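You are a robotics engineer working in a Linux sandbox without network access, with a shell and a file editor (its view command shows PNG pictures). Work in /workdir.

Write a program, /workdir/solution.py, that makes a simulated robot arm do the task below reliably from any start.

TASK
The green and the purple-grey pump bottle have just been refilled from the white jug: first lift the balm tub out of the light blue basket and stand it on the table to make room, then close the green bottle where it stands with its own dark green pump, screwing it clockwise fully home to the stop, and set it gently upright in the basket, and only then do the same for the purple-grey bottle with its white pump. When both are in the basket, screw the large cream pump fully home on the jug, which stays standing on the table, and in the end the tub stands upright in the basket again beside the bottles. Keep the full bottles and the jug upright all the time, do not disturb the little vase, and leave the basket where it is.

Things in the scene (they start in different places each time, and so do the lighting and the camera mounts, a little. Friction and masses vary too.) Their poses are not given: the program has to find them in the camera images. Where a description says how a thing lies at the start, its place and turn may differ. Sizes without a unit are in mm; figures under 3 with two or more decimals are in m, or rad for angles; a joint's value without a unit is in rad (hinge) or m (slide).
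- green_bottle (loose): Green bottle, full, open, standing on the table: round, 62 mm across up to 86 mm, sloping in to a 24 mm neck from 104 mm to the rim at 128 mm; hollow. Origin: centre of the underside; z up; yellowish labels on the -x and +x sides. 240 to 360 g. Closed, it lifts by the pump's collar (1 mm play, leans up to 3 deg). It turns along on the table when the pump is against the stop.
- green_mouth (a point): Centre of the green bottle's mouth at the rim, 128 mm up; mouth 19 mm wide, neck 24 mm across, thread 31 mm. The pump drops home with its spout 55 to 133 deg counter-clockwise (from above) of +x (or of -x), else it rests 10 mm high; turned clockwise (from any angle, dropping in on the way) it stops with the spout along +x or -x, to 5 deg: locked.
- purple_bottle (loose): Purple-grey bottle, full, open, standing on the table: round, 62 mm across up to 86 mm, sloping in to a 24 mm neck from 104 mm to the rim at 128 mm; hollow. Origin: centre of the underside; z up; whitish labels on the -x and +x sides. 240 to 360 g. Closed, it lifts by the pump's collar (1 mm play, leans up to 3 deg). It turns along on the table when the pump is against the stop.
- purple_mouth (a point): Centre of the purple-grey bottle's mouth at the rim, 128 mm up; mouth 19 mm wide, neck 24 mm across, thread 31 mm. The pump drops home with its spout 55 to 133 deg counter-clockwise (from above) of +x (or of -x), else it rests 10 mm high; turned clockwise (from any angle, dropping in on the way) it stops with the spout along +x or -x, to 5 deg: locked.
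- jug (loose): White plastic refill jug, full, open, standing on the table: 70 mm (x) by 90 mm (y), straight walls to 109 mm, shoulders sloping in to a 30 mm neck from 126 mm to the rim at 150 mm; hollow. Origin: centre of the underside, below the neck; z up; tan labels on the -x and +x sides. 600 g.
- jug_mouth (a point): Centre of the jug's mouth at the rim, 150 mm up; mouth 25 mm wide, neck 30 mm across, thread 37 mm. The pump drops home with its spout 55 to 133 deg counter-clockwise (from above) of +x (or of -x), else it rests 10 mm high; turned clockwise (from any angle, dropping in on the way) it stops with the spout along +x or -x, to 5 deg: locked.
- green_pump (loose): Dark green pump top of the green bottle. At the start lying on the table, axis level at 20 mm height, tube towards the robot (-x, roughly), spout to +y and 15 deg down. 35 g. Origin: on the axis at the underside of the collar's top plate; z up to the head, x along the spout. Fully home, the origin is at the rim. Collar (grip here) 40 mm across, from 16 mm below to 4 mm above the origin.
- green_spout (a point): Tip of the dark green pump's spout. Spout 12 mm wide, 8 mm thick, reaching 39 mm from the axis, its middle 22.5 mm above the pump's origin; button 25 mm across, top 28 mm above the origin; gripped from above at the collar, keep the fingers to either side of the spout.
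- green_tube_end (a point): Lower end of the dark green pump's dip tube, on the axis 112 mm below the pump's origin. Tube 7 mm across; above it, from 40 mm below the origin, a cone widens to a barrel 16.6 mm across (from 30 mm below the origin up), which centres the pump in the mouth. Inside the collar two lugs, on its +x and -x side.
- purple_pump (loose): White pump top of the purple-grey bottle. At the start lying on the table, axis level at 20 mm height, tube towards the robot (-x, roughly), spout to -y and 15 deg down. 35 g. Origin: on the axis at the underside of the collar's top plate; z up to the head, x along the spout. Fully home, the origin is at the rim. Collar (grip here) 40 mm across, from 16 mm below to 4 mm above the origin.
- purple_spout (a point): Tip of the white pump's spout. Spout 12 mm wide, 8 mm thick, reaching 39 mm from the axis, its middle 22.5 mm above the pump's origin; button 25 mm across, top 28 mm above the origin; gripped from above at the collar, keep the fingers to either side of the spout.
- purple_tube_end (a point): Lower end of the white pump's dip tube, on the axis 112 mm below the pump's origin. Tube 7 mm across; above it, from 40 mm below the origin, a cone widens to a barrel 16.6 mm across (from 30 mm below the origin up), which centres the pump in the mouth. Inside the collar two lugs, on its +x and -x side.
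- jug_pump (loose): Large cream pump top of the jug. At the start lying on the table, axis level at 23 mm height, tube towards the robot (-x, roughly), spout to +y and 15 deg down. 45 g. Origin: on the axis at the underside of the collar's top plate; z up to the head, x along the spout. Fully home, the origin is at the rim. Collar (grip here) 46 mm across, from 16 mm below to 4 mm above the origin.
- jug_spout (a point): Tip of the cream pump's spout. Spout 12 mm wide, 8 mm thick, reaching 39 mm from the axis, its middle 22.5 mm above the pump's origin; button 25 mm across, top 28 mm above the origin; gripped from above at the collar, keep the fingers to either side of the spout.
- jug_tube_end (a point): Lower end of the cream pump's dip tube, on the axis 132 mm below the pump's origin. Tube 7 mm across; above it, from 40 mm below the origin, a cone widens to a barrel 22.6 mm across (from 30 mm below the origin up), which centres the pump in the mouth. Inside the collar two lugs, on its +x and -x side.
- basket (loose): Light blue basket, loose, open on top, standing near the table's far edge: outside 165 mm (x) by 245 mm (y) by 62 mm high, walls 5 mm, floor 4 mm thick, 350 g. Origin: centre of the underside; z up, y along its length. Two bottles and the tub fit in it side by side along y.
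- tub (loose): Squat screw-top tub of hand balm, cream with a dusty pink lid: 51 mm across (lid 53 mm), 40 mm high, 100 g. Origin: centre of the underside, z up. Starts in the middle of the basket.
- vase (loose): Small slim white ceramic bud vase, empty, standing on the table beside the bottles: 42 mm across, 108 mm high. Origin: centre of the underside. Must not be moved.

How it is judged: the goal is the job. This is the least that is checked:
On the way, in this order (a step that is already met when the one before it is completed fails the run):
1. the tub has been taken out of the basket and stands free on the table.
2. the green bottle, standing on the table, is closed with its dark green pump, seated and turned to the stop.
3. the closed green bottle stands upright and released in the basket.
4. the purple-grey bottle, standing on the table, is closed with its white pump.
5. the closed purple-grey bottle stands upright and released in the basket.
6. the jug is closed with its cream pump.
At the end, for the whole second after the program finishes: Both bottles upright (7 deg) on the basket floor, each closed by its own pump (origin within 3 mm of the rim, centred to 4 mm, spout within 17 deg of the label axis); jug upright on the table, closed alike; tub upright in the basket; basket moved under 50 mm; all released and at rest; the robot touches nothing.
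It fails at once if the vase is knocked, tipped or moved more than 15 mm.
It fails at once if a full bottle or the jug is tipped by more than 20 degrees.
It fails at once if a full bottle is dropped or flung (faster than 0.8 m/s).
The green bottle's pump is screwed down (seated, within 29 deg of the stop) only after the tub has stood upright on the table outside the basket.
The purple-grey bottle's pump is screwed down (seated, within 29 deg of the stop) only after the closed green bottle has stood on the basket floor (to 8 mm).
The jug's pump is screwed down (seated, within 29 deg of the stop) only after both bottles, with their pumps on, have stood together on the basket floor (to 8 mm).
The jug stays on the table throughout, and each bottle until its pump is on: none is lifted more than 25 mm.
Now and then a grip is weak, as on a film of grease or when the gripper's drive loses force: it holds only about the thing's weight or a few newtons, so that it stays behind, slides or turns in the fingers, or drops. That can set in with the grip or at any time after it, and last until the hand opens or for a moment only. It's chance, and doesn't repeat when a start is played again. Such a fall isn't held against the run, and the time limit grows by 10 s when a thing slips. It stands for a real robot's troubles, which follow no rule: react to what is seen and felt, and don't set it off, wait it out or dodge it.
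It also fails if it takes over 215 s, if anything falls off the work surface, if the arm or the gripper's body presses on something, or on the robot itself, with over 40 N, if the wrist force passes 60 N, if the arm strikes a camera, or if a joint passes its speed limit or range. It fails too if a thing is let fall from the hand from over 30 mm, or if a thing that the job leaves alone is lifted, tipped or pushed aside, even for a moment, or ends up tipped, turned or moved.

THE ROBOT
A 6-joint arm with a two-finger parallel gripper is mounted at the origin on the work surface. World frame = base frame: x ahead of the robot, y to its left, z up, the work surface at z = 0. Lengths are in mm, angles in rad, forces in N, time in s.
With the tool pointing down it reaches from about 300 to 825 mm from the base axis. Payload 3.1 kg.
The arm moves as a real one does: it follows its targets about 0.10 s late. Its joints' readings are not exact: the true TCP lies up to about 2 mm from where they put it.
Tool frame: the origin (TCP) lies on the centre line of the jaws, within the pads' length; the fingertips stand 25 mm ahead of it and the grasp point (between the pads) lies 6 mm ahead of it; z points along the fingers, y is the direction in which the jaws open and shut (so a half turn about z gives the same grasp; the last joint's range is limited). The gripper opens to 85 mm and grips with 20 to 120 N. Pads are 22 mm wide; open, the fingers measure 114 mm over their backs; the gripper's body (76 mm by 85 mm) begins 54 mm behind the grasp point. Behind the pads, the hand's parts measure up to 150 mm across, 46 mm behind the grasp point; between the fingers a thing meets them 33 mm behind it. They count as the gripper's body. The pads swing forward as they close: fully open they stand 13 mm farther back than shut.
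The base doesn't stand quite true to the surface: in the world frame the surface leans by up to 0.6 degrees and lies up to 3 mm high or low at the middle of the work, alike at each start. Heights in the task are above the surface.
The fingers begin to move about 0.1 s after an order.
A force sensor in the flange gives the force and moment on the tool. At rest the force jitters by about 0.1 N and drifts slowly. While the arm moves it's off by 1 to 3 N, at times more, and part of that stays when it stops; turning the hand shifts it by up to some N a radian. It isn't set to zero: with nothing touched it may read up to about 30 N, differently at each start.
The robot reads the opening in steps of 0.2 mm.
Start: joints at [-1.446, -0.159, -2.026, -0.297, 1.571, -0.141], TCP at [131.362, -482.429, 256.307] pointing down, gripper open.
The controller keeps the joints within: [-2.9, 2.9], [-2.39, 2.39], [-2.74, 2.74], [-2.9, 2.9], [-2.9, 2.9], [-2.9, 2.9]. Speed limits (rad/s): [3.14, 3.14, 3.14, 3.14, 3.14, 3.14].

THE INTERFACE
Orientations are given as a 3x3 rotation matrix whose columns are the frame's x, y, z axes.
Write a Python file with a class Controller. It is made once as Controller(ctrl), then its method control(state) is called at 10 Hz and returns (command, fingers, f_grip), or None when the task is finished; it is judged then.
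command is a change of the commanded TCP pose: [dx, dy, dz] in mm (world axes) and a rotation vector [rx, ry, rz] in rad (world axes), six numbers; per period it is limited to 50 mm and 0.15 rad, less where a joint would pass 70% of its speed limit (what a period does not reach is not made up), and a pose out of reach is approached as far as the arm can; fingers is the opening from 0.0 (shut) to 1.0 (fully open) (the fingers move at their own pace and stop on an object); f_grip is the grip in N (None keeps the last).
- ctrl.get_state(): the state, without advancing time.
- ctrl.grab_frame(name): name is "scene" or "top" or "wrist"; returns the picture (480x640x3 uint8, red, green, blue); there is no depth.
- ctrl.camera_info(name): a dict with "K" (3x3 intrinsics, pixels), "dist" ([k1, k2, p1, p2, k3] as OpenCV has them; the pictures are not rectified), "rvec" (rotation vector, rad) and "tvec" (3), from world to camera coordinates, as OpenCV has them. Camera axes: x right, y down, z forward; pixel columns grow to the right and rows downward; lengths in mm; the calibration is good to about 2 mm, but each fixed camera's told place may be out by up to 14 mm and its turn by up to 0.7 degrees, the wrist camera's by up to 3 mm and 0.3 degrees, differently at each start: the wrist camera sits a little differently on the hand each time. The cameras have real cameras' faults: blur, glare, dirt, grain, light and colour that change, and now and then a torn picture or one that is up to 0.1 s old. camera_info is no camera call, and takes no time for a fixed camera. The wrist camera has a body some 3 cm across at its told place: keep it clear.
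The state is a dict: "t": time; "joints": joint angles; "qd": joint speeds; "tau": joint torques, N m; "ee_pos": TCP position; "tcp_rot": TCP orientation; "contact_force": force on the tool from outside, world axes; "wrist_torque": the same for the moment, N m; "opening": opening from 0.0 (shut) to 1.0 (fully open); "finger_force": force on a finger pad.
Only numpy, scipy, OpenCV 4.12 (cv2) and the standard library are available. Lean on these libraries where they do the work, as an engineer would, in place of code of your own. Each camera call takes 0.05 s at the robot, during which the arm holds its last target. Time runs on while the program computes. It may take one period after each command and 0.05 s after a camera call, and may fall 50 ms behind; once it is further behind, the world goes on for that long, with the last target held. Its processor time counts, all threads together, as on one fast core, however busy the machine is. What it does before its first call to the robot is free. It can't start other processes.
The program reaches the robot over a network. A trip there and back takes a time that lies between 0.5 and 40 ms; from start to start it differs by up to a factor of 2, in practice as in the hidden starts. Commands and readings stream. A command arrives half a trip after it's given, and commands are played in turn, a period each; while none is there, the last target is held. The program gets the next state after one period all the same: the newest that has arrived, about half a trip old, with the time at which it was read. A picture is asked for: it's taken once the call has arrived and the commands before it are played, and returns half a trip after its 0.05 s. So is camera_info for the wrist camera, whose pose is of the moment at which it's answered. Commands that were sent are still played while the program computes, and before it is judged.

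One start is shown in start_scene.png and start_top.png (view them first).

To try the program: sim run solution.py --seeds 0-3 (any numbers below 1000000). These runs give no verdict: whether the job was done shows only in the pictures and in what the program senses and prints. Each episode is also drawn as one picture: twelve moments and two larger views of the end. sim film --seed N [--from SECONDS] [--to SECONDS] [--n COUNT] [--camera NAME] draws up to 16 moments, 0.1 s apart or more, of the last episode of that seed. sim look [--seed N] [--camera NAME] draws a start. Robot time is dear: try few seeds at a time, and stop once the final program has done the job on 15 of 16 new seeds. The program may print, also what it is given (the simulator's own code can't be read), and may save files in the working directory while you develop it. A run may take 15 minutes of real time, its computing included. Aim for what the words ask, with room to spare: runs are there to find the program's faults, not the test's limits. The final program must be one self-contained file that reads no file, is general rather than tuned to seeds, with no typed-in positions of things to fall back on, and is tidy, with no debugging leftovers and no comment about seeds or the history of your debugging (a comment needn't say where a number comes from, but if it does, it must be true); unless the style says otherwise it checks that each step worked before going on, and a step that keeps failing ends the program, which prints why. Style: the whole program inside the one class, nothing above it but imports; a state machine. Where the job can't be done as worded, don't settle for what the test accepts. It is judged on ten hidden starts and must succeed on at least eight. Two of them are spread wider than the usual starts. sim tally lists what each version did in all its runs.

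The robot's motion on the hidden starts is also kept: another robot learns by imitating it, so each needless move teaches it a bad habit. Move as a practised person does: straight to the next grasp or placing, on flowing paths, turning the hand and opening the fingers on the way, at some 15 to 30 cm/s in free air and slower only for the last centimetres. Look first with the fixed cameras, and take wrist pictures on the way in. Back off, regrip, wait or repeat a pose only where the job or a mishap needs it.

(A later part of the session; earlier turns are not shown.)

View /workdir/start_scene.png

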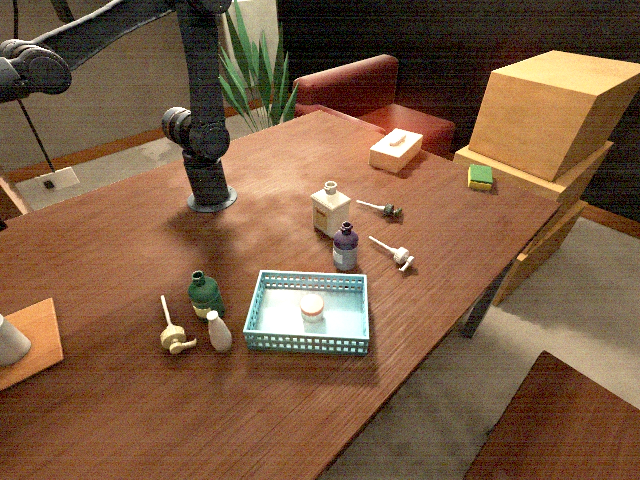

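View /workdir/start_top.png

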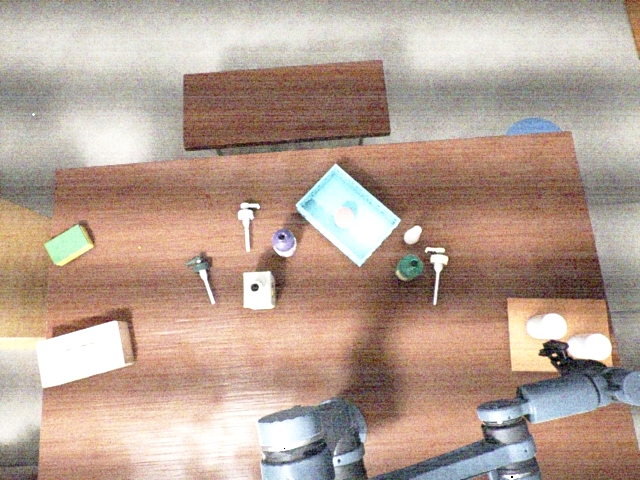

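```bash
cd /workdir; cat solution.py
```

```bash
cd /workdir; cat dev/last.txt; cat dev/harness.py dev/go.sh dev/common.py dev/off.py dev/plot.py dev/pics.py; ls dev dev/runs
```

```text
from itertools import product
from types import SimpleNamespace

import cv2
import numpy as np
from scipy.spatial.transform import Rotation


class Controller:
    """Closes two pump bottles and a jug, and packs the bottles and a tub into a basket.

    A state machine: each state is a generator that yields one target pose per period and
    returns the name of the next state. A pose is (x, y, z, pitch, side, spin): the TCP's
    place and the three wrist angles. Lengths are in mm, angles in rad, forces in N.
    """

    PERIOD = 0.1
    JOBS = ("tub_out", "green", "purple", "jug", "tub_in")
    TRIES = 4

    # The arm, and the surface in its frame (z = a + b x + c y, measured by touching it).
    SHOULDER, OFFSET, UPPER_ARM, FOREARM, WRIST, TOOL = 234.23, 70.29, 338.05, 356.35, 207.65, 207.51
    START_POSE = (131.362, -482.429, 256.307, 0.0, 0.0, -0.141)
    TABLE = (-0.2, -0.00357, -0.00375)
    STROKE, SLACK, SPIN_LIMIT, GRIP = 85.0, 16.0, 2.82, 25.0
    UP, FLAT, FLIP = np.array([0.0, 0.0, 1.0]), np.eye(3)[:2], np.diag([1.0, -1.0, -1.0])

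    YAWS = np.radians(np.arange(0, 180, 5))
    NOTHING = np.zeros((480, 640), np.uint8)

    # Angles of the spout counter-clockwise of the stop between which a pump drops home, and the middle of them.
    DROP_LOW, DROP_AIM, DROP_HIGH = np.radians([55, 94, 133])
    PROUD = 10.0  # how high a pump rests outside these angles
    TOP_GRIP = 6.5  # the TCP's height over a pump's origin when it is gripped from above

    # Speeds in mm/s and rad/s.
    FAST, NEAR, SLOW, CREEP = 270.0, 130.0, 60.0, 9.0
    TURN_RATE, JOINT_RATE = 1.35, 1.8

    # The least match at which a thing counts as seen by the wrist camera.
    LEAST_MATCH = {"pump": 0.37, "bottle": 0.35, "jug": 0.27, "tub": 0.35, "basket": 0.4, "vase": 0.45}

    # Weights on log red, green and blue that make a surface stand out from what lies behind it.
    INKS = {
        "white": (-0.4, 0.5, 0.6), "green": (-0.8, 1.0, -0.4),
        "purple": (0.0, -1.2, 1.0), "grey": (-1.0, 0.0, 1.0), "cyan": (-1.0, 0.5, 0.5),
        "pink": (1.0, -0.7, -0.3), "moss": (-1.0, 0.7, 0.0), "dark": (-0.6, -0.3, 0.0),
        "any": ((0.33, 0.33, 0.33), (1.2, -1.2, 0.0), (0.0, -1.2, 1.2)),
    }

    def __init__(self, ctrl):
        cv2.setNumThreads(1)
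        self.ctrl = ctrl
        self.things = self._catalogue()
        self.lenses = {}
        self.mount = None
        self.jobs = list(self.JOBS)
        self.failures = {}
        self.held = None
        self.lost = None
        self.way_out = []
        self.unloaded = 0.0
        self.width = self.STROKE
        self.now = self.pose = self.sent = None
        self.state = "survey"
        self.running = self._state_survey()

    def control(self, state):
        self.now = state
        if self.pose is None:
            self.pose = self._poses(state["ee_pos"], state["tcp_rot"])[0]
            if np.linalg.norm(self.pose[:3] - self.START_POSE[:3]) < 15:
                self.pose = np.array(self.START_POSE)  # the arm starts a little below its first target
            self.sent = self.pose
        while self.state != "done":
            try:
                self.pose = next(self.running)
            except StopIteration as finished:
                self.state = finished.value
                if self.state != "done":
                    self.running = getattr(self, "_state_" + self.state)()
                continue
            before, after = self._rotations([self.sent, self.pose])
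            command = np.r_[self.pose[:3] - self.sent[:3], Rotation.from_matrix(after @ before.T).as_rotvec()]
            self.sent = self.pose
            return command, self.width / self.STROKE, self.GRIP
        return None

    # ------------------------------------------------------------------ states

    def _next_job(self):
        self.jobs.pop(0)
        if not self.jobs:
            return "finish"
        return "pick_tub" if self.jobs[0].startswith("tub") else "pick_pump"

    def _pair(self):
        return self.things[self.jobs[0]], self.things[self.jobs[0] + "_pump"]

    def _give_up(self, why):
        print(f"Stopped at {self.now['t']:.1f} s in {self.state}: {why}")
        return "done"

    def _retry(self, state, why):
        """Count a failure of the present step, and go on in the given state unless it keeps failing."""
        step = len(self.jobs), self.state
        self.failures[step] = self.failures.get(step, 0) + 1
        if self.failures[step] >= self.TRIES:
            return self._give_up(f"{why}; the step has failed {self.TRIES} times")
        print(f"{self.now['t']:.1f} s, {self.state}: {why}; going on with {state}")
        return state

    def _after_slip(self):
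        thing = self.held.thing
        if self._gap() > 4:
            return self._retry("put_back", f"the {thing.name} slipped in the fingers")
        if np.linalg.norm(self.now["ee_pos"][:2] - self.held.origin[:2]) > 20:
            thing.pos = self._held_frame()[1][:2]
        self.held, self.lost = None, thing
        return self._retry("find", f"the {thing.name} slipped out of the fingers")

    def _state_survey(self):
        """Find everything with the fixed cameras, and calibrate the wrist camera on the pads."""
        self._calibrate_wrist()
        missing = self._survey()
        yield self.pose
        return self._retry("survey", f"cannot find the {missing}") if missing else "pick_tub"

    def _state_pick_tub(self):
        tub = self.things["tub"]
        self.width = 72.0
        hover = self._shifted(self._tub_grasp(tub.pos, tub.floor), self.UP * (190 if tub.floor else 70))
        yield from self._travel([(hover, self.FAST)])
        if not (yield from self._look(tub, 34 if tub.seen_from == np.inf else 10)):
            self.lost = tub
            return self._retry("find", "cannot see the tub")
        grasp = self._tub_grasp(tub.pos, tub.floor)
        if (yield from self._reach(grasp, 45)):
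            return self._retry("pick_tub", "the hand met something on the way to the tub")
        if not (yield from self._grasp(tub, 53.0)):
            return self._retry("pick_tub", "no firm grip on the tub")
        return "place_tub"

    def _state_place_tub(self):
        tub = self.things["tub"]
        spot, floor = (self._parking_spot(), 0.0) if self.jobs[0] == "tub_out" else (tub.berth, 4.0)
        return (yield from self._deliver(self._tub_grasp(spot, floor), floor))

    def _state_pick_pump(self):
        """Grip the lying pump's collar from the side."""
        vessel, pump = self._pair()
        self.width = 2 * pump.collar + self.SLACK
        plan = self._plan_pump(vessel, pump)
        yield from self._travel([(self._backed(plan.grasp, 105), self.FAST)])
        if not (yield from self._look(pump, 24)):
            self.lost = pump
            return self._retry("find", f"cannot see the {pump.name}")
        plan = self._plan_pump(vessel, pump, plan.grasp)
        if plan.room < -3:
            return self._give_up(f"no room for the hand at the {pump.name}")
        if (yield from self._reach(plan.grasp, 70)):
            pump.refused.append(plan.grasp)
            return self._retry("pick_pump", f"the hand met something on the way to the {pump.name}")
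        if not (yield from self._grasp(pump, 2 * pump.collar)):
            return self._retry("pick_pump", f"no firm grip on the {pump.name}")
        pump.heading, pump.misses = plan.heading, 0
        return "carry_pump"

    def _state_carry_pump(self):
        """Turn the pump upright on the way to its vessel; see how it sits in the fingers, and where the mouth is."""
        vessel, pump = self._pair()
        if (yield from self._travel([(self._viewpoint(vessel, pump), self.FAST)], self._slipped)):
            return self._after_slip()
        yield from self._settle()
        view = self._wrist_view()
        if not self._check_hold(view):
            return self._retry("put_back", f"the {pump.name} has turned in the fingers")
        rot, pos = self._held_frame()
        if not self._measure(self._behind(view, [corners @ rot.T + pos for corners, _ in pump.parts]), vessel, 20):
            return self._retry("carry_pump", f"cannot see the {vessel.name}")
        cost, pump.heading, room = self._plan_insertion(vessel, pump, self.held, self.pose, 2.0)
        if room < 0:
            return self._retry("put_back", f"no room to set the {pump.name} in as it is held")
        return "insert"

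    def _state_insert(self):
        """Feed the pump into the mouth and let go of it."""
        vessel, pump = self._pair()
        start = self._pump_over(vessel, pump.heading, pump.tube + 12)[0]
        ahead = self._rotations([start])[0][:, 2] * (1, 1, 0)
        start = self._shifted(start, (0, 0, 5, -5)[pump.misses % 4] * ahead / np.linalg.norm(ahead))
        if (yield from self._travel([(self._shifted(start, self.UP * 14), self.FAST * 0.8), (start, self.SLOW)], self._slipped)):
            return self._after_slip()
        expected = self._drops_home(vessel, pump.heading)
        height, blocked = yield from self._feed(start, pump, 2.0 if expected else self.PROUD + 2)
        if self._slipped() and height > pump.tube - 20:
            return self._after_slip()
        if blocked and height > 18 and not self._slipped():
            pump.misses += 1
            self.way_out = [(self._shifted(start, self.UP * 14), self.NEAR)]
            return self._retry("carry_pump", f"the {pump.name} stuck {height:.0f} mm over the rim")
        pump.settled, pump.turned = expected and not (blocked or self._weak()), False
        vessel.proud = self.PROUD if height > 5 else 0.0
        pump.pos, pump.yaw, pump.on = vessel.pos, pump.heading, vessel
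        yield from self._release(self.STROKE)
        return "regrip"

    def _state_regrip(self):
        """Swing the hand over the pump, see how it sits on the vessel, and grip its collar from above."""
        vessel, pump = self._pair()
        self.width = self.STROKE
        yield from self._travel([(self._shifted(self._top_grasp(vessel, pump), self.UP * 50), self.FAST)])
        yield from self._settle()
        if not self._read_closure(vessel, pump):
            self.lost = vessel if pump.locked else pump
            pump.on = pump.on if pump.locked else None
            return self._retry("find", f"cannot see the {pump.name} on the {vessel.name}")
        pump.locked = pump.locked or (pump.turned and not vessel.proud and self._turn_left(vessel, pump) < np.radians(7))
        if pump.locked and vessel.kind == "jug":
            return self._next_job()
        self.width = 2 * pump.collar + 24
        if (yield from self._reach(self._top_grasp(vessel, pump), 25)):
            vessel.proud, pump.settled = self.PROUD, False
            return self._retry("regrip", f"the hand came down on the {pump.name}")
        if not (yield from self._grasp(pump, 2 * pump.collar)):
            return self._retry("regrip", f"no firm grip on the {pump.name}")
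        return "stow" if pump.locked else "screw"

    def _state_screw(self):
        """Turn the pump clockwise until the vessel turns along, and check that spout and label line up."""
        vessel, pump = self._pair()
        left = self._turn_left(vessel, pump)
        if vessel.proud and left > self.DROP_AIM + 0.2:
            swing = min(left - self.DROP_AIM - 0.2, self.SPIN_LIMIT - self.pose[5])
            yield from self._follow([(self.pose + (0, 0, 2, 0, 0, share * swing), self.SLOW) for share in (0.05, 1)])
            left -= swing
        seated = yield from self._turn_home(vessel, left + np.radians(9 if vessel.kind == "jug" else 16))
        yield from self._settle()
        pump.yaw, pump.turned, pump.settled = self._heading(self._held_frame()[0]), True, False
        vessel.proud = 0.0 if seated else self.PROUD
        weak = self._slipped() or self._weak()
        pump.locked = self._check_lock(vessel, pump) and seated and not weak
        if not pump.locked:
            yield from self._release(self.STROKE)
            return self._retry("regrip", "the grip has gone weak" if weak else f"the {pump.name} is not at the stop")
        vessel.yaw = pump.yaw
        if vessel.kind == "bottle":
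            return "stow"
        yield from self._release(2 * pump.collar + 18)
        return self._next_job()

    def _state_stow(self):
        """Carry the closed bottle by its pump's collar into the basket."""
        bottle, pump = self._pair()
        bottle.pos = self.pose[:2]
        self._hold(bottle)
        self.way_out = [(self._shifted(self.pose, self.UP * 22), self.SLOW), (self._shifted(self.pose, self.UP * 55), self.NEAR)]
        return (yield from self._deliver(self._bottle_goal(bottle), 4.0))

    def _state_put_back(self):
        """Take a thing that has slipped in the fingers back to where it was picked up."""
        thing, origin = self.held.thing, self.held.origin
        self.held.pos = self.held.pos + (0, 0, 30 * (thing.kind == "bottle"))
        if np.linalg.norm(self.pose[:2] - origin[:2]) > 15:
            if (yield from self._travel([(self._shifted(origin, self.UP * 50), self.NEAR)], lambda: self._gap() < 4)):
                return self._after_slip()
        yield from self._settle()
        yield from self._follow([(self._shifted(origin, self.UP), self.SLOW / 2)], self._pushing(5.0))
        yield from self._release(self.STROKE if thing.kind == "bottle" else self.held.gap + 18)
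        return "regrip" if thing.kind == "bottle" else "pick_pump" if thing.kind == "pump" else "pick_tub"

    def _state_find(self):
        """Look down on the place where a thing was lost, and go on from where it is."""
        thing = self.lost
        attempts = self.failures.get((len(self.jobs), "find"), 0)
        self.width = self.STROKE
        poses = self._poses(np.r_[thing.pos, 270 + 70 * attempts], self._downward(np.radians(np.arange(0, 360, 10))))
        hover = self._best(poses, self._clearance(poses, self.STROKE, self._obstacles([thing])), 20)
        self.way_out = self.way_out or [(self._shifted(self.pose, self.UP * 30), self.NEAR)]
        yield from self._travel([(self._shifted(hover, -30 * self._rotations([hover])[0][:, 0]), self.FAST)])
        yield from self._settle()
        if not self._relocate(thing, 130 + 60 * attempts):
            return self._retry("find", f"cannot find the {thing.name}" + (" upright" if thing.kind != "pump" else ""))
        if thing.kind == "pump":
            return "pick_pump"
        if self.jobs[0] == "tub_out":
            return "pick_tub" if thing.floor else self._next_job()
        if thing.floor and np.linalg.norm(thing.pos - thing.berth) < (60 if thing.kind == "tub" else 12):
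            return self._next_job()
        return "pick_tub" if thing.kind == "tub" else "regrip"

    def _state_finish(self):
        """Lift the hand clear of the basket and check that the tub stands in it."""
        tub = self.things["tub"]
        yield from self._follow([(self._shifted(self.pose, self.UP * 130), self.FAST * 0.7)])
< truncated lines 296-1038 >
...     fits = [self._search(view, thing, *self._frame(thing, place, yaws[k]), self.FLAT, slack + cell, 2.0, turns, 1.0) for view in views]
            weights = np.array([max(fit[0], 0.01) ** 4 for fit in fits]) * (4, 1)
            shift, turn = (np.average([fit[n] for fit in fits], axis=0, weights=weights) for n in (1, 2))
            found.append(SimpleNamespace(score=fits[0][0] + fits[1][0], pos=place + shift[:2], yaw=yaws[k] + turn,
                                         errors=[shift - fit[1] for fit in fits]))
        return sorted(found, key=lambda candidate: -candidate.score)

    def _fixed_views(self):
        views = [self._camera(name) for name in ("top", "scene")]
        for view, name in zip(views, ("top", "scene")):
            view.picture = self._picture(name, 3)
        return views

    def _survey(self):
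        """Locate all things with the fixed cameras; returns the name of one that was not found."""
        views, things = self._fixed_views(), self.things
        xs, ys = np.arange(300.0, 730, 7), np.arange(-545.0, 546, 7)
        basket = self._candidates(views, things["basket"], np.arange(500.0, 820, 8), np.arange(-240.0, 241, 8), np.radians(np.arange(0, 180, 7.5)), 1, 40)
        green = self._candidates(views, things["green"], xs, ys, [0.0], 1, 40)
        for k, view in enumerate(views):
            view.eye = view.eye + (basket[0].errors[k] + 2 * green[0].errors[k]) / 3
        found = {"basket": basket, "green": green}
        lid = SimpleNamespace(**{**vars(things["tub"]), "marks": things["tub"].marks[:1]})
        found["tub"] = self._candidates(views, lid, *(basket[0].pos[:, None] + np.arange(-92, 93, 4)), [0.0], 1, 12)
        for name in ("purple", "jug", "green_pump", "jug_pump", "purple_pump", "vase"):
            yaws = {"pump": np.arange(-55, 56, 10), "jug": np.arange(0, 180, 15)}.get(things[name].kind, [0])
            found[name] = self._candidates(views, things[name], xs, ys, np.radians(yaws), 3, 21)
        light = [pair for pair in product(found["jug_pump"], found["purple_pump"]) if np.linalg.norm(pair[0].pos - pair[1].pos) > 50]
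        found["jug_pump"], found["purple_pump"] = ([one] for one in max(light, key=lambda pair: pair[0].score + pair[1].score))
        taken = []
        for name, candidates in found.items():
            free = [c for c in candidates if name == "tub" or not taken or self._distances(np.r_[c.pos, 0], np.array(taken)) > 12]
            if not free or free[0].score < (0.3 if name == "tub" else 0.6):
                return name
            things[name].pos, things[name].yaw, things[name].score = free[0].pos, free[0].yaw, free[0].score - (free[1].score if len(free) > 1 else 0)
            taken += self._blocks(things[name])
            found[name] = free[0]
        for name in ("green", "purple"):
            things[name].votes = self._label_votes(views[1], things[name], found[name].pos - found[name].errors[1][:2])
        return None

    def _refine(self, view, thing, reach):
        """Fit a thing in a wrist picture, coarsely and then finely; returns (score, place, yaw)."""
        pos, yaw = thing.pos, thing.yaw
        turning = thing.kind in ("pump", "jug", "basket")
        model = self._variant(thing, 0) if thing.kind == "pump" else thing
        if thing.kind == "pump":
            model.marks = [thing.parts[0]] + model.marks[:1]
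        for span, step, angle, blur in ((reach, 2.0, 9.0, 2.5), (2.5, 0.5, 2.25, 1.0)):
            turns = np.radians(np.linspace(-angle, angle, 7)) if turning else [0.0]
            score, shift, turn = self._search(view, model, *self._frame(thing, pos, yaw), self.FLAT, span, step, turns, blur)
            pos, yaw = pos + shift[:2], yaw + turn
        return score, pos, yaw

    def _label_votes(self, view, bottle, pos):
        """Votes for each direction of a bottle's labels, from their lightness and from their side edges."""
        angles = np.radians(np.arange(0, 360, 2.5))
        outward = np.c_[np.cos(angles), np.sin(angles), np.zeros(len(angles))]
        levels = np.multiply.outer([9, 13, 65, 68, 28, 32, 36, 40, 44, 48, 52], self.UP)
        wall = self._frame(bottle, pos)[1] + 31.3 * outward + levels[:, None]
        pixels = self._pixels(view, wall).astype(np.float32)
        tone = cv2.remap(view.picture, pixels, None, cv2.INTER_LINEAR) @ np.float32((0.6, 0.4, 0.0))
        sight = view.eye - wall[7]
        level = sight / np.linalg.norm(sight[:, :2], axis=1, keepdims=True)
        rays = wall[[0, 7]] + np.arange(8, 170, 12)[:, None, None, None] * level
        foot_free, free = (self._distances(rays, self._obstacles([bottle])).min(0) > 4) & self._visible(view, wall[[0, 7]])
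        facing = (sight * outward).sum(1) / np.linalg.norm(sight, axis=1)
        weight = np.maximum((level * outward).sum(1) - 0.25, 0) * np.clip(facing / 0.06 - 0.7, 0, 1) * free
        if np.count_nonzero(weight) < 24:
            return np.zeros(len(self.YAWS))
        band = np.median(tone[4:], axis=0)
        lighter = band - np.maximum(tone[2:4].mean(0), np.where(foot_free, tone[:2].mean(0), 0))
        low, high = np.percentile(lighter[weight > 0], (25, 85))
        area = (np.clip((lighter - low) / np.clip(high - low, *bottle.contrast), 0, 1) - 0.5) * np.clip(facing.max() / 0.4 - 0.6, 0, 0.5)
        near, far = (sum(np.roll(band, -k) - np.roll(band, k) for k in ks) / 2 for ks in ((1, 2), (4, 5)))
        step = np.clip((1.4 * near - 0.4 * far) / bottle.contrast[1], -1, 1)
        step *= np.clip(np.linalg.norm(np.roll(pixels[7], 1, axis=0) - pixels[7], axis=1) - 0.2, 0, 1.2) * np.minimum(2 * weight, 1)
        off = np.degrees(self._half_turn(angles - self.YAWS[:, None]))
        sides = np.exp(-((off + 37) / 4) ** 2) - np.exp(-((off - 37) / 4) ** 2)
        return (np.abs(off) < 37) @ (weight * area) + 0.4 * sides @ step

    @staticmethod
    def _half_turn(angle):
        """An angle modulo half a turn, about zero."""
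        return (angle + np.pi / 2) % np.pi - np.pi / 2

    def _look(self, wanted, reach):
        """Let the hand come to rest and measure a thing with the wrist camera; True if it is seen."""
        yield from self._settle()
        return self._measure(self._wrist_view(), wanted, reach)

    def _measure(self, view, wanted, reach):
        """Fit the wanted thing in a wrist picture, and any other that is seen better than before."""
        closed = [part for thing in self.things.values() if thing.on for part in (thing, thing.on)]
        skipped = [thing.name for thing in closed + [wanted] + ([self.held.thing] if self.held else [])]
        for thing in [wanted] + [t for t in self.things.values() if t.name not in skipped]:
            in_sight = self._visible(view, np.vstack(self._solids(thing))).mean()
            if thing is not wanted and in_sight < (0.45 if thing.kind == "basket" else 0.6):
                continue
            distance = np.linalg.norm(self._frame(thing)[1] - view.eye) / max(in_sight, 0.5) ** 2
            fresh = thing.seen_from == np.inf
            if thing is wanted or distance < min(0.75 * thing.seen_from, 1400 if fresh else 600):
                score, pos, yaw = self._refine(view, thing, reach if thing is wanted else 18 if fresh else 6)
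                if score < self.LEAST_MATCH[thing.kind] + (0.0 if thing is wanted else 0.06):
                    if thing is wanted:
                        return False
                    continue
                if fresh:
                    self._shift_unseen(pos - thing.pos)
                thing.pos, thing.yaw, thing.seen_from = pos, yaw, distance
            if thing.kind == "bottle":
                thing.votes = thing.votes + self._label_votes(view, thing, thing.pos)
        return True

    def _shift_unseen(self, error):
        """Correct what only the fixed cameras have seen by the running mean of their errors."""
        unseen = [thing for thing in self.things.values() if thing.seen_from == np.inf]
        for thing in unseen:
            thing.pos = thing.pos + error / (len(self.things) - len(unseen) + 1)

    def _relocate(self, thing, reach):
        """Search a wrist picture for a thing that has been lost, in any direction; True if it is found."""
        view, basket = self._wrist_view(3), self.things["basket"]
        inside = np.array([(*basket.pos, basket.yaw, 77, 117, 0, 62)])
        others = self._obstacles([thing, basket])
        xs, ys = thing.pos[:, None] + np.arange(-reach, reach + 1, 3.0)
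        free = self._distances(np.stack(np.meshgrid(xs, ys, [0.0], indexing="ij"), -1)[:, :, 0], others) > 12
        yaws = np.radians(np.arange(0, 360, 9)) if thing.kind == "pump" else [0.0]
        model = SimpleNamespace(**{**vars(thing), "marks": () if thing.kind == "bottle" else thing.marks})
        scores = self._sweep(view, model, xs, ys, yaws, 2.5) * free
        best = (-np.inf,)
        for _ in range(4):
            k, i, j = np.unravel_index(scores.argmax(), scores.shape)
            scores[:, np.hypot(xs[:, None] - xs[i], ys - ys[j]) < 25] = -1
            model.pos, model.yaw = np.array([xs[i], ys[j]]), yaws[k] if thing.kind == "pump" else thing.yaw
            model.floor = 4.0 * (self._distances(np.r_[model.pos, 0], inside) <= 0)
            for model.side in (-1, 1) if thing.kind == "pump" else (None,):
                best = max(best, (*self._refine(view, model, 10), model.floor, model.side), key=lambda fit: fit[0])
        if best[0] < self.LEAST_MATCH[thing.kind] + 0.04:
            return False
        self._place(thing, *best[1:4])
        thing.side = best[4]
        return True

    def _variant(self, pump, first):
        """A pump's parts from the first given one upward, with its rims, to be matched against any background."""
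        return SimpleNamespace(parts=[(corners, ink and "any") for corners, ink in pump.parts[first:]],
                               marks=[(self._lathe(ring), "any") for ring in ((27.5, 12), (4, pump.collar - 0.3))])

    def _check_hold(self, view):
        """See how the pump sits in the fingers, and follow it if it has clearly moved; False if it is far out."""
        held, tool, (rot, pos) = self.held, self.now["tcp_rot"], self._held_frame()
        model, plane = self._variant(held.thing, 0), np.array([tool[:, 2], tool[:, 0]])
        as_gripped = self._search(view, model, rot, pos, plane, 3.0, 0.5, np.radians([-1.5, 0, 1.5]), 1.2)[0]
        self.dbg = '%.2f' % as_gripped
        fits = []
        for angle in np.radians(np.arange(-18, 19, 4.5)):
            turned = self._turn(tool[:, 1], angle) @ rot
            origin = pos + 6 * (turned - rot)[:, 2]
            score, shift, turn = self._search(view, model, turned, origin, plane, 9.0, 0.75, np.radians([-1.5, 0, 1.5]), 1.2)
            fits.append((score, angle + turn, origin + shift - pos))
        score, angle, shift = max(fits, key=lambda fit: fit[0])
        self.dbg += ' %.2f %.0f %s' % (score, np.degrees(angle), (tool.T @ shift).round())
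        if score > (1.0 if held.thing.misses else 1.1) * as_gripped:
            held.rot, held.pos = self._turn((0, 1, 0), angle) @ held.rot, held.pos + tool.T @ shift
        return score > 0.17

    def _spout_heading(self, view, pump, origin, spread):
        """The direction in which the spout of an upright pump is seen, within a spread about the believed one."""
        head = self._variant(pump, 2)
        origin = origin + self._search(view, head, np.eye(3), origin, self.FLAT, 3.5, 0.5, [0.0], 1.2)[1]
        spout = SimpleNamespace(parts=[(pump.parts[4][0], None), (self._box((0, 39), (-5.8, 5.8), (21, 25)), "any")], marks=())
        turns = np.arange(-spread, spread + 0.01, np.radians(4))
        shifts = self._grid(self.FLAT, 0.7, 0.7)
        scores = [self._match(view, self._outline(view, spout, self._turn(self.UP, pump.yaw + turn), origin, 110), shifts, 1.5).max()
                  + 0.1 * np.exp(-(turn / 0.25) ** 2) for turn in turns]
        self.dbg = max(scores)
        return pump.yaw + turns[np.argmax(scores)] * (max(scores) > 0.22)

    def _vessel_heading(self, view, jug, pos):
        """The direction of the jug's labels, near the believed one or the spout's."""
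        yaws = np.radians(np.arange(0, 180, 6))
        shifts = self._grid(self.FLAT, 3.0, 1.0)
        scores = [self._match(view, self._outline(view, jug, *self._frame(jug, pos, yaw), 80), shifts, 2.5).max() for yaw in yaws]
        yaw = yaws[np.argmax(scores)]
        return yaw + self._search(view, jug, *self._frame(jug, pos, yaw), self.FLAT, 3.0, 0.5, np.radians(np.arange(-4, 5)), 1.0)[2]

    def _read_closure(self, vessel, pump):
        """Measure the vessel's place, and the height and heading of the pump on it; False if they are not seen."""
        view = self._wrist_view()
        below = self._behind(view, self._solids(pump)[2:] + [self._lathe((-18, pump.collar + 3), (4, pump.collar + 3)) + self._frame(pump)[1]])
        if vessel.kind == "jug" and pump.turned:
            vessel.yaw = self._vessel_heading(below, vessel, vessel.pos)
        shifts = self._grid(self.FLAT, 9.0, 0.75)
        body = self._match(below, self._outline(below, vessel, *self._frame(vessel), 110), shifts, 1.2)
        head = self._variant(pump, 2)
        fits = []
        for proud in (0.0, self.PROUD):
            outline = self._outline(view, head, np.eye(3), self._mouth(vessel) + self.UP * (proud - 1.5), 110)
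            top = self._match(view, outline, shifts, 1.2)
            loose = cv2.dilate(top.reshape(25, 25), np.ones((3, 3), np.uint8)).ravel()
            total = body + (top + loose) / 2 + (proud == vessel.proud) * (0.5 if pump.settled or pump.locked else 0.03)
            fits.append((total.max(), proud, total.argmax(), loose[total.argmax()]))
        _, proud, k, seen = max(fits)
        if seen < 0.12 or body[k] < 0.12:
            return False
        vessel.proud, vessel.pos = proud, vessel.pos + shifts[k, :2]
        pump.pos = vessel.pos
        pump.yaw = self._spout_heading(view, pump, self._frame(pump)[1], np.radians(24 if pump.settled else 180))
        if vessel.kind == "bottle":
            vessel.votes = vessel.votes + 2 * self._label_votes(self._behind(view, self._solids(pump)[2:]), vessel, vessel.pos)
        return True

    def _check_lock(self, vessel, pump):
        """Whether the gripped pump's spout is seen in line with the vessel's labels."""
        view = self._wrist_view()
        vessel.pos = pump.pos = self.now["ee_pos"][:2]
        pump.yaw = self._spout_heading(view, pump, self._held_frame()[1], np.radians(48))
        below = self._behind(view, self._solids(pump)[2:])
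        if vessel.kind == "jug":
            vessel.yaw = self._vessel_heading(below, vessel, vessel.pos)
        else:
            vessel.votes = self._label_votes(below, vessel, vessel.pos)
        angles, votes = self._angles_to_stop(vessel, pump.yaw)
        return np.abs(self._half_turn(angles[votes > votes.max() - 0.5])).min() < np.radians(10)
```

```text
seed 0: ran (43.06 s, 1.65 s of it while the program computed)
  peaks (forces smoothed over 0.04 s; joint_speed as a share of its limit): {'wrist_N': 8.28, 'joint_speed': 0.5}
  printed:
    log /workdir/dev/runs/1799222587056759159.pkl
    0.0 survey
    2.0 pick_tub
        fit tub 0.63 d=[-5.   0.5] 0.0
        fit basket 0.67 d=[ 0.5 -1. ] 0.0
        fit green_pump 0.60 d=[-5.5 -0.5] 0.8
    7.5 place_tub
        plan tilt 28 roll 0 head 348 room 17.0 high 0.2
    10.6 pick_pump
        fit green_pump 0.48 d=[ 1.5 -2. ] -0.8
        fit purple_pump 0.27 d=[-5.5 -4.5] 0.0
        plan tilt 28 roll 0 head 348 room 20.0 high 0.2
    14.6 carry_pump
        hold 0.43 0.42 2 [0. 0. 0.]
        fit green 0.71 d=[-1. -5.] 0.0
        fit purple 0.74 d=[ 4.  -2.5] 0.0
        fit jug 0.26 d=[  7.  -11.5] -1.5
        fit jug_pump 0.39 d=[1.5 4. ] 2.2
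        fit vase 0.73 d=[7. 2.] 0.0
    17.6 insert
        drops True [92. 87. 82. 77.]
    22.3 regrip
        closure True d=[-4.5  0.8] proud 0->0 dyaw -4 angle [83. 78.] left 93
    26.0 screw
        lock True 0.53 dyaw -0 angle [-26.  59.  54.]
    28.0 stow
    31.7 s, stow: the green was not felt to touch down; going on with find
    31.7 find
        fit green 0.50 d=[-0.5  1.5] 0.0
        fit green 0.26 d=[  5.5 -10. ] 0.0
        fit green 0.20 d=[-0.5  1.5] 0.0
        fit green 0.31 d=[ 2. -4.] 0.0
    33.0 regrip
        closure False d=[0. 0.] proud 0->0 dyaw 0 angle [145.  50.  45.] left 0
    34.3 s, regrip: cannot see the green_pump on the green; going on with find
    34.3 find
        fit green 0.52 d=[ 0. -2.] 0.0
        fit green 0.29 d=[ 1.5 -2.5] 0.0
        fit green 0.23 d=[1.  2.5] 0.0
        fit green 0.15 d=[ 1. -1.] 0.0
    35.5 regrip
        closure False d=[0. 0.] proud 0->0 dyaw 0 angle [145.  50.  45.] left 0
    36.7 s, regrip: cannot see the green_pump on the green; going on with find
    36.7 find
        fit green 0.50 d=[ 6. -6.] 0.0
        fit green 0.28 d=[ 2. -2.] 0.0
        fit green 0.23 d=[-11.  12.] 0.0
        fit green 0.13 d=[-5.5 -6.5] 0.0
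    37.9 regrip
        closure False d=[0. 0.] proud 0->0 dyaw 0 angle [145.  50.  45.] left 0
    39.1 s, regrip: cannot see the green_pump on the green; going on with find
    39.1 find
        fit green 0.50 d=[-1. -1.] 0.0
        fit green 0.29 d=[4. 2.] 0.0
        fit green 0.24 d=[0.  0.5] 0.0
        fit green 0.15 d=[ 7.5 -1. ] 0.0
    40.3 regrip
        closure False d=[0. 0.] proud 0->0 dyaw 0 angle [145.  50.  45.] left 0
    Stopped at 41.5 s in regrip: cannot see the green_pump on the green; the step has failed 4 times
    41.5 done
    END 41.5 jobs left ['green', 'purple', 'jug', 'tub_in']
seed 1: ran (115.37 s, 4.77 s of it while the program computed)
  peaks (forces smoothed over 0.04 s; joint_speed as a share of its limit): {'wrist_N': 43.73, 'joint_speed': 0.56}
  printed:
    log /workdir/dev/runs/1799222587007959616.pkl
    0.0 survey
    2.8 pick_tub
        fit tub 0.87 d=[ 6.  -9.5] 0.0
        fit basket 0.78 d=[3.5 1. ] 0.8
        fit green_pump 0.37 d=[-3.5 -4.5] 0.0
        fit purple_pump 0.37 d=[-7.5 -0.5] 0.8
    8.2 place_tub
        plan tilt 28 roll 0 head 162 room 14.0 high 0.3
    12.0 pick_pump
        fit green_pump 0.60 d=[-4.5 -5. ] 0.7
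        plan tilt 28 roll 0 head 162 room 17.0 high 0.3
    15.7 carry_pump
        hold 0.43 0.43 0 [-0. -0.  1.]
        fit green 0.79 d=[-0.5 -0.5] 0.0
        fit purple 0.57 d=[-0.5  0.5] 0.0
        fit jug 0.36 d=[-3.   3.5] 0.0
        fit jug_pump 0.71 d=[-1.5  5.5] 1.5
        fit purple_pump 0.72 d=[-1.5  4. ] 2.3
    18.1 insert
        drops True [97. 92. 87. 82.]
    23.0 regrip
        closure True d=[-0.8 -0.8] proud 0->0 dyaw 0 angle [92. 87. 62.] left 97
    26.6 screw
        lock True 0.43 dyaw -0 angle [-1. -6.]
    28.7 stow
        plan tilt 36 roll 0 head 144 room 34.0 high 0.5
    32.5 pick_pump
        fit purple_pump 0.60 d=[-2.5 -4.5] -0.7
        fit jug_pump 0.47 d=[-3.5 -6.5] -3.0
        plan tilt 36 roll 0 head 144 room 32.0 high 0.5
    36.3 carry_pump
        hold 0.23 0.29 18 [ 8.  0. -7.]
        hold moved [ 7.7  0.  -7.3] [ 0. 18.  0.]
        fit purple 0.76 d=[-1.5 -0.5] 0.0
        fit vase 0.89 d=[-0.5  0. ] 0.0
    39.2 insert
        drops True [102.  97.]
    63.4 regrip
        closure False d=[0. 0.] proud 10->10 dyaw 0 angle [97.] left 102
    66.1 s, regrip: cannot see the purple_pump on the purple; going on with find
    66.1 find
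        fit purple_pump 0.75 d=[2.  3.5] 3.0
        fit purple_pump 0.67 d=[2.  3.5] 3.0
        fit purple_pump 0.54 d=[  4.5 -11.5] 2.2
        fit purple_pump 0.53 d=[  5.5 -12.5] 2.3
        fit purple_pump 0.43 d=[-3.  12.5] -5.2
        fit purple_pump 0.43 d=[-3.  12.5] -5.2
        fit purple_pump 0.41 d=[2.  9.5] 4.5
        fit purple_pump 0.42 d=[1. 9.] 3.8
        plan tilt 20 roll 4 head 150 room 7.0 high 1.3
    67.3 pick_pump
        fit purple_pump 0.69 d=[ 0.  -0.5] 0.0
        plan tilt 20 roll 4 head 150 room 7.0 high 1.3
    71.8 s, pick_pump: the hand met something on the way to the purple_pump; going on with pick_pump
        plan tilt 28 roll 4 head 138 room 3.0 high 0.2
        fit purple_pump 0.71 d=[-0.5  0.5] -1.5
        plan tilt 28 roll 4 head 138 room 3.0 high 0.2
    75.1 s, pick_pump: the hand met something on the way to the purple_pump; going on with pick_pump
        plan tilt 12 roll 4 head 0 room 11.0 high 3.5
        fit purple_pump 0.70 d=[1. 0.] 1.5
        plan tilt 12 roll 4 head 0 room 11.0 high 3.5
    78.6 s, pick_pump: the hand met something on the way to the purple_pump; going on with pick_pump
        plan tilt 12 roll 2 head 0 room 4.0 high 3.5
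        fit purple_pump 0.71 d=[0. 0.] -0.8
        plan tilt 12 roll 2 head 0 room 4.0 high 3.5
    81.0 carry_pump
        hold 0.14 0.29 4 [-9. -0. -1.]
        hold moved [-9.1 -0.  -1.2] [-0.  4.  0.]
        fit purple 0.63 d=[-8.   1.5] 0.0
    84.4 insert
        drops False [174. 169.]
    87.1 s, insert: the purple_pump stuck 70 mm over the rim; going on with carry_pump
    87.1 carry_pump
        hold 0.11 0.23 -10 [ 9. -0.  8.]
        hold moved [ 9.2 -0.   8.4] [ -0. -10.  -0.]
        fit purple 0.64 d=[-1.   0.5] 0.0
    89.1 insert
        drops False [144. 139.]
    91.5 s, insert: the purple_pump stuck 103 mm over the rim; going on with carry_pump
    91.5 carry_pump
        hold 0.26 0.42 6 [ 4.  0. -3.]
        hold moved [ 4.4  0.  -2.7] [-0.  6.  0.]
        fit purple 0.00 d=[-22.5 -22.5] 0.0
    92.5 s, carry_pump: cannot see the purple; going on with carry_pump
        hold 0.39 0.39 2 [-1.  0.  2.]
        hold moved [-0.7  0.   2.2] [ 0.  1. -0.]
        fit purple 0.49 d=[ 1. -1.] 0.0
    93.7 insert
        drops False [156. 151.]
    96.0 s, insert: the purple_pump stuck 74 mm over the rim; going on with carry_pump
    96.0 carry_pump
        hold 0.06 0.38 -3 [ 7. -0. -3.]
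        hold moved [ 6.8 -0.  -3.3] [-0. -3.  0.]
        fit purple 0.59 d=[-1.5  0. ] 0.0
    98.0 insert
        drops False [150. 145.]
    101.7 regrip
        closure False d=[0. 0.] proud 10->10 dyaw 0 angle [145.] left 150
    104.1 s, regrip: cannot see the purple_pump on the purple; going on with find
    104.1 find
        fit purple_pump 0.23 d=[2.5 3.5] -3.8
        fit purple_pump 0.23 d=[3.5 4.5] -3.8
        fit purple_pump 0.25 d=[0. 2.] -0.8
        fit purple_pump 0.21 d=[0. 4.] -2.3
        fit purple_pump 0.17 d=[-2.   5.5] -9.0
        fit purple_pump 0.19 d=[ 2.5 12. ] -10.5
        fit purple_pump 0.24 d=[9. 9.] -6.7
        fit purple_pump 0.19 d=[10.  9.] -6.7
    105.3 s, find: cannot find the purple_pump; going on with find
        fit purple_pump 0.32 d=[-8.5  5. ] -3.7
        fit purple_pump 0.32 d=[-10.5   5. ] -3.7
        fit purple_pump 0.23 d=[ 0.5 -4. ] -3.8
        fit purple_pump 0.23 d=[ 1. -4.] -3.8
        fit purple_pump 0.14 d=[ 4.5 -7.5] 6.7
        fit purple_pump 0.15 d=[ 4.5 -7.5] 6.7
        fit purple_pump 0.10 d=[-12.  -11.5] 3.0
        fit purple_pump 0.06 d=[-11.5  -9.5] 0.8
    106.7 s, find: cannot find the purple_pump; going on with find
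        fit purple_pump 0.30 d=[-10.   -7.5] 3.0
        fit purple_pump 0.27 d=[-11.  -7.] 3.8
        fit purple_pump 0.23 d=[-0.5 -1.5] -0.8
        fit purple_pump 0.23 d=[ 0.5 -6. ] 0.0
        fit purple_pump 0.13 d=[ 5.  -6.5] 6.7
        fit purple_pump 0.12 d=[ 5.  -6.5] 6.7
        fit purple_pump 0.24 d=[3.5 1.5] 3.0
        fit purple_pump 0.20 d=[  4. -12.] 3.0
    108.3 s, find: cannot find the purple_pump; going on with find
        fit purple_pump 0.27 d=[-5.5  6. ] -11.2
        fit purple_pump 0.25 d=[-8.5 -0.5] -11.2
        fit purple_pump 0.28 d=[-4.5 -3.5] 3.8
        fit purple_pump 0.33 d=[-4.  -0.5] 2.2
        fit purple_pump 0.62 d=[12.5  4. ] 2.2
        fit purple_pump 0.62 d=[12.5  4. ] 2.2
        fit purple_pump 0.20 d=[  2.5 -10.5] 0.8
        fit purple_pump 0.20 d=[  2. -12.] 0.8
        plan tilt 20 roll 4 head 150 room -3.0 high 1.3
    110.0 pick_pump
        fit purple_pump 0.11 d=[-15.5 -23.5] 11.2
    Stopped at 113.7 s in pick_pump: cannot see the purple_pump; the step has failed 4 times
    113.7 done
    END 113.7 jobs left ['purple', 'jug', 'tub_in']
seed 4: ran (82.27 s, 2.12 s of it while the program computed)
  peaks (forces smoothed over 0.04 s; joint_speed as a share of its limit): {'wrist_N': 11.68, 'joint_speed': 0.66}
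  printed:
    log /workdir/dev/runs/1799222587628575648.pkl
    0.0 survey
    2.5 pick_tub
        fit tub 0.88 d=[12.  0.] 0.0
        fit basket 0.74 d=[-3.5 -2.5] 0.0
    7.7 place_tub
        plan tilt 28 roll 1 head 24 room 14.0 high 0.1
    11.1 pick_pump
        fit green_pump 0.60 d=[-7.5  2.5] 1.5
        fit purple_pump 0.69 d=[-4.5  2.5] 1.5
        plan tilt 28 roll 0 head 18 room 10.0 high 0.1
    15.4 carry_pump
        hold 0.38 0.37 2 [ 2.  0. -2.]
        fit green 0.67 d=[ 4.5 -1. ] 0.0
        fit jug_pump 0.26 d=[  5.5 -12. ] -0.8
        fit vase 0.55 d=[ 2.5 -7.5] 0.0
    17.8 insert
        drops True [81. 76.]
    22.6 regrip
        closure True d=[0.  0.8] proud 0->0 dyaw -0 angle [81. 76.] left 86
    26.4 screw
        lock True 0.42 dyaw -0 angle [-1.]
    28.3 stow
        plan tilt 36 roll 2 head 270 room 35.0 high 2.5
    31.7 pick_pump
        fit purple_pump 0.56 d=[ 1.  -2.5] -0.7
        plan tilt 36 roll 0 head 276 room 36.0 high 1.6
    36.9 carry_pump
        hold 0.44 0.45 -3 [-1. -0. -1.]
        fit purple 0.69 d=[1.  2.5] 0.0
    39.0 insert
        drops True [86. 81. 76. 71. 66. 61.]
    43.9 regrip
        closure True d=[ 0.8 -0.8] proud 0->0 dyaw -4 angle [67.] left 77
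    48.0 screw
        lock True 0.20 dyaw 0 angle [-1.]
    49.8 stow
        plan tilt 36 roll 0 head 180 room 38.0 high 1.5
    53.5 pick_pump
        fit jug_pump 0.62 d=[ 3. -2.] 2.2
        plan tilt 36 roll 0 head 180 room 38.0 high 1.5
    57.5 carry_pump
        hold 0.41 0.42 14 [ 5.  0. -4.]
        fit jug 0.76 d=[ 5.  -2.5] -0.8
    60.1 insert
        drops True [65.]
    64.9 regrip
        closure True d=[-2.2  1.5] proud 0->0 dyaw 0 angle [65.] left 65
    69.1 screw
        lock True 0.21 dyaw 0 angle [-1.]
    71.0 pick_tub
        fit tub 0.43 d=[2.  0.5] 0.0
    75.3 place_tub
    79.3 finish
        fit tub 0.85 d=[ 4.5 -3. ] 0.0
    Done at 80.7 s
    80.7 done
    END 80.7 jobs left []
seed 5: stopped at 68.89 s: the arm or the gripper's body pressed on something with over 40 N (arm upper on table_c0) (68.89 s, 1.97 s of it while the program computed)
  peaks (forces smoothed over 0.04 s; joint_speed as a share of its limit): {'wrist_N': 17.47, 'joint_speed': 0.66}
  printed:
    log /workdir/dev/runs/1799222588128773761.pkl
    0.0 survey
    2.3 pick_tub
        fit tub 0.88 d=[1.  4.5] 0.0
        fit basket 0.77 d=[5.5 1. ] 0.0
        fit purple_pump 0.58 d=[-6.5 -1.5] -0.8
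    7.3 place_tub
        plan tilt 36 roll 2 head 108 room 15.0 high 0.2
    10.7 pick_pump
        fit green_pump 0.60 d=[-2.   2.5] 2.2
        plan tilt 36 roll 2 head 108 room 14.0 high 0.2
    14.9 carry_pump
        hold 0.37 0.37 0 [-1. -0. -0.]
        fit green 0.72 d=[ 1.5 -2.5] 0.0
        fit jug_pump 0.29 d=[-5.  5.] -0.8
    17.9 insert
        drops True [109. 104.]
    22.6 regrip
        closure True d=[ 0.  -0.8] proud 0->0 dyaw 4 angle [103.] left 113
    26.1 screw
        lock True 0.34 dyaw -0 angle [114.  -1.  -6.]
    28.4 stow
        plan tilt 36 roll 0 head 138 room 36.0 high 0.5
    31.7 pick_pump
        fit purple_pump 0.58 d=[ 0.5 -3. ] -0.8
        plan tilt 36 roll 0 head 138 room 36.0 high 0.5
    35.4 carry_pump
        hold 0.40 0.42 3 [ 0. -0. -0.]
        fit purple 0.79 d=[-2. -5.] 0.0
        fit vase 0.89 d=[ 0.  -3.5] 0.0
    38.8 insert
        drops True [102.  97.  92.  87.  82.  77.]
    43.5 regrip
        closure True d=[0.8 0.8] proud 0->0 dyaw 4 angle [86.] left 121
    47.5 screw
        lock True 0.20 dyaw 0 angle [-1.]
    49.9 stow
        plan tilt 36 roll 0 head 312 room 39.0 high 1.1
    53.3 pick_pump
        fit jug_pump 0.60 d=[-7. -1.] 0.0
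        plan tilt 36 roll 0 head 312 room 39.0 high 1.1
    58.2 carry_pump
        hold 0.28 0.37 9 [-1. -0.  8.]
        hold moved [-0.6 -0.   8.3] [ 0.  9. -0.]
        fit jug 0.68 d=[-3.  0.] 0.0
    61.1 insert
        drops True [115.]
    65.2 regrip
seed 0 drawn, picture: /workdir/pics/film_46_0.png
seed 1 drawn, picture: /workdir/pics/film_46_1.png
seed 4 drawn, picture: /workdir/pics/film_46_4.png
seed 5 drawn, picture: /workdir/pics/film_46_5.png
4 run


_Base = Controller
import pickle, time, traceback
class _Tap:
    def __init__(s, c, log): s.c, s.log = c, log
    def put(s,k,v): pickle.dump((k,v),s.log); s.log.flush()
    def get_state(s): return s.c.get_state()
    def camera_info(s, n):
        i = s.c.camera_info(n); s.put('info',(n,i)); return i
    def grab_frame(s, n):
        f = s.c.grab_frame(n); o = s.owner
        import copy
        s.put('pic',dict(name=n, im=f, st=s.c.get_state(), state=o.state, job=o.jobs[0] if o.jobs else '', held=None if o.held is None else dict(name=o.held.thing.name, rot=o.held.rot, pos=o.held.pos),
              things={k: {a: (getattr(t, a).name if a == 'on' and t.on else getattr(t, a)) for a in ('pos', 'yaw', 'floor', 'proud', 'on', 'votes', 'side', 'settled', 'turned', 'locked') if hasattr(t, a)} for k, t in o.things.items()}))
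        return f
class Controller(_Base):
    def __init__(s, ctrl):
        f = '/workdir/dev/runs/%d.pkl' % time.time_ns(); print('log', f); s.L = open(f,'wb'); tap = _Tap(ctrl, s.L); tap.owner = s
        super().__init__(tap); s.last = None
    def _refine(s, view, thing, reach):
        r = super()._refine(view, thing, reach)
        if VERB: print('    fit %s %.2f d=%s %.1f' % (thing.name, r[0], (r[1] - thing.pos).round(1), np.degrees(r[2] - thing.yaw)))
        return r
    def _plan_pump(s, v, p, near=None):
        r = super()._plan_pump(v, p, near)
        if r and VERB: print('    plan tilt %d roll %d head %.0f room %s high %.1f' % (44-8*(r.g//5), r.g%5, np.degrees(r.heading), np.round(r.room), r.high))
        return r
    def control(s, st):
        t0 = time.process_time()
        try: out = super().control(st)
        except Exception:
            print(traceback.format_exc()); out = None
        s.ctrl.put('row',dict(st=st, pose=s.pose.copy(), state=s.state, job=s.jobs[0] if s.jobs else '', width=s.width, cpu=time.process_time() - t0))
        if s.state != s.last and VERB: print('%.1f %s' % (st['t'], s.state))
        s.last = s.state
        if out is None:
            for n in ('scene', 'top', 'wrist'): s.ctrl.put('end', s.ctrl.c.grab_frame(n))
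            print('END %.1f jobs left %s' % (st['t'], s.jobs))
        return out
    def _calibrate_wrist(s):
        super()._calibrate_wrist(); s.ctrl.put('mount', s.mount)
    def _ang(s, v, p):
        a, w = s._angles_to_stop(v, p.yaw); return np.degrees(s._half_turn(a[w > w.max() - .2] - 1) + 1).round()
    def _read_closure(s, v, p):
        a = (v.pos, v.proud, p.yaw); r = super()._read_closure(v, p)
        print('    closure %s d=%s proud %d->%d dyaw %.0f angle %s left %.0f' % (r, (v.pos - a[0]).round(1), a[1], v.proud, np.degrees(p.yaw - a[2]), s._ang(v, p), np.degrees(s._turn_left(v, p))))
        return r
    def _check_lock(s, v, p):
        y = p.yaw; r = super()._check_lock(v, p)
        print('    lock %s %.2f dyaw %.0f angle %s' % (r, s.dbg, np.degrees(p.yaw - y), s._ang(v, p))); return r
    def _check_hold(s, v):
        a = s.held.rot, s.held.pos; r = super()._check_hold(v); print('    hold', s.dbg)
        if a[0] is not s.held.rot: print('    hold moved', (s.held.pos - a[1]).round(1), np.degrees(cv2.Rodrigues(s.held.rot @ a[0].T)[0].ravel()).round())
        return r
    def _drops_home(s, v, h):
        r = super()._drops_home(v, h); a, w = s._angles_to_stop(v, h)
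        print('    drops', r, np.degrees(a[w > w.max() - .5]).round()); return r
#!/bin/bash
cd /workdir; mkdir -p dev/runs
(cat solution.py; echo "VERB=${2:-1}"; cat dev/harness.py) > dev/logged.py
sim run dev/logged.py --seeds $1 > dev/last.txt 2>&1
python3 - <<'P'
import re,os
s=None
for l in open('/workdir/dev/last.txt'):
    m=re.match(r'seed (\d+):',l)
    if m: s=m.group(1)
    m=re.search(r'log (/workdir/dev/runs/\d+.pkl)',l)
    if m and os.path.exists(m.group(1)): os.replace(m.group(1),'/workdir/dev/runs/s%s.pkl'%s)
P
cat dev/last.txt
import numpy as np, cv2, pickle, glob
np.set_printoptions(precision=3,suppress=True,linewidth=160)
def starts():
    return [pickle.load(open(f,'rb')) for f in sorted(glob.glob('/workdir/dev/data/start_*.pkl'))]
def save(p,im): cv2.imwrite(p,np.ascontiguousarray(im[...,::-1]))
def mont(ims,n):
    ims=list(ims)
    while len(ims)%n: ims.append(np.zeros_like(ims[0]))
    return np.vstack([np.hstack(ims[i:i+n]) for i in range(0,len(ims),n)])
def ortho(im,info,z,xr=(200,850),yr=(-500,500),s=1.5):
    xs=np.arange(xr[1],xr[0],-s); ys=np.arange(yr[1],yr[0],-s)
    X,Y=np.meshgrid(xs,ys,indexing='ij')
    P=np.stack([X,Y,X*0+z],-1).reshape(-1,3).astype(float)
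    uv=cv2.projectPoints(P,info['rvec'],info['tvec'],info['K'],info['dist'])[0].reshape(*X.shape,2).astype(np.float32)
    return cv2.remap(im,uv[...,0],uv[...,1],cv2.INTER_CUBIC)
def run(seed):
    L=dict(row=[],pic=[],info=[],end=[],mount=[]);f=open('/workdir/dev/runs/s%s.pkl'%seed,'rb')
    while True:
        try: k,v=pickle.load(f)
        except Exception: break
        L.setdefault(k,[]).append(v)
    return L
import sys; sys.path.insert(0,'/workdir')
from common import *
from solution import Controller
from types import SimpleNamespace as NS
cv2.setNumThreads(1)
class Fake:
    def __init__(s,L): s.info=dict(L['info'])
    def camera_info(s,n): return s.info[n]
    def grab_frame(s,n): return s.p['im']
    def get_state(s): return s.p['st']
def load(seed):
    L=run(seed);c=Controller(Fake(L));c._camera('wrist');c.mount=L['mount'][0];return L,c
def at(c,p):
    c.ctrl.p=p;c.now=p['st']
    for k,d in p['things'].items():
        t=c.things[k]
        for a,v in d.items(): setattr(t,a,c.things[v] if a=='on' and v else v)
    c.held=p['held'] and NS(thing=c.things[p['held']['name']],rot=p['held']['rot'],pos=p['held']['pos'],gap=40)
    return c._wrist_view()
def rgb(v): return np.clip(np.exp(v.picture)-39.5,0,255).astype(np.uint8)
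from common import *
import sys
def plot(L,states,out):
    R=L['row'];segs=[];cur=None
    for i,r in enumerate(R):
        if (r['state'],r['job'])!=cur: cur=(r['state'],r['job']);segs.append([cur,i,i])
        segs[-1][2]=i
    tiles=[]
    for (s,j),a,b in segs:
        if s not in states: continue
        rr=R[max(a-6,0):b+4];im=np.full((400,640,3),255,np.uint8);t=np.array([r['st']['t'] for r in rr]);x=(t-t[0])*60
        F=np.array([r['st']['contact_force'] for r in rr]);M=np.array([r['st']['wrist_torque'] for r in rr]);F=F-F[:3].mean(0);M=M-M[:3].mean(0)
        z=np.array([r['st']['ee_pos'][2] for r in rr]);q=np.array([r['st']['joints'][5] for r in rr])
        for y in range(0,400,40): cv2.line(im,(0,y),(640,y),(225,225,225) if y!=240 else (120,120,120))
        for xx in range(0,640,60): cv2.line(im,(xx,0),(xx,400),(235,235,235))
        for v,col in((F[:,0]*20,(255,190,190)),(F[:,1]*20,(170,230,170)),(F[:,2]*20,(0,0,255)),(M[:,2]*800,(255,0,0)),((z-z[-5])*4,(0,0,0)),((q-q[0])*40,(200,150,0)),(np.array([r['st']['finger_force'] for r in rr])*2,(200,0,200))):
            cv2.polylines(im,[np.c_[x,240-v].astype(np.int32)],False,col,1,cv2.LINE_AA)
        cv2.putText(im,'%s %s t0=%.1f zend=%.1f'%(s,j,t[0],z[-5]),(5,390),0,.6,(0,0,0));im[:,-1]=0;im[-1]=0;tiles.append(im)
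    return tiles
if __name__=='__main__':
    T=[]
    for s in sys.argv[2:]: T+=plot(run(s),sys.argv[1].split(','),0)
    save('a.png',mont(T,3))
from common import *
import sys
states=sys.argv[1].split(',');T=[]
for s in sys.argv[2:]:
    for p in run(s)['pic']:
        if p['state'] in states and p['name']=='wrist':
            im=p['im'].copy();cv2.putText(im,'%s %s %s %.1f'%(s,p['state'],p['job'],p['st']['t']),(5,20),0,.7,(255,255,0),2);T.append(im)
save('a.png',mont(T,3))
dev:
a.png
b.png
c.png
common.py
data
go.sh
harness.py
keep
last.txt
logged.py
off.py
pics.py
plot.py
probe0.py
probe1.py
probe2.py
runs
t1.py
t10.py
t11.py
t12.py
t13.py
t14.py
t2.py
t3.py
t4.py
t5.py
t6.py
t7.py
t8.py
t9.py
v1.bak
v1.py
v2.py
v3.py
v4.py
vis.py

dev/runs:
s0.pkl
s1.pkl
s1000.pkl
s1001.pkl
s1004.pkl
s1005.pkl
s2.pkl
s3.pkl
s4.pkl
s5.pkl
```

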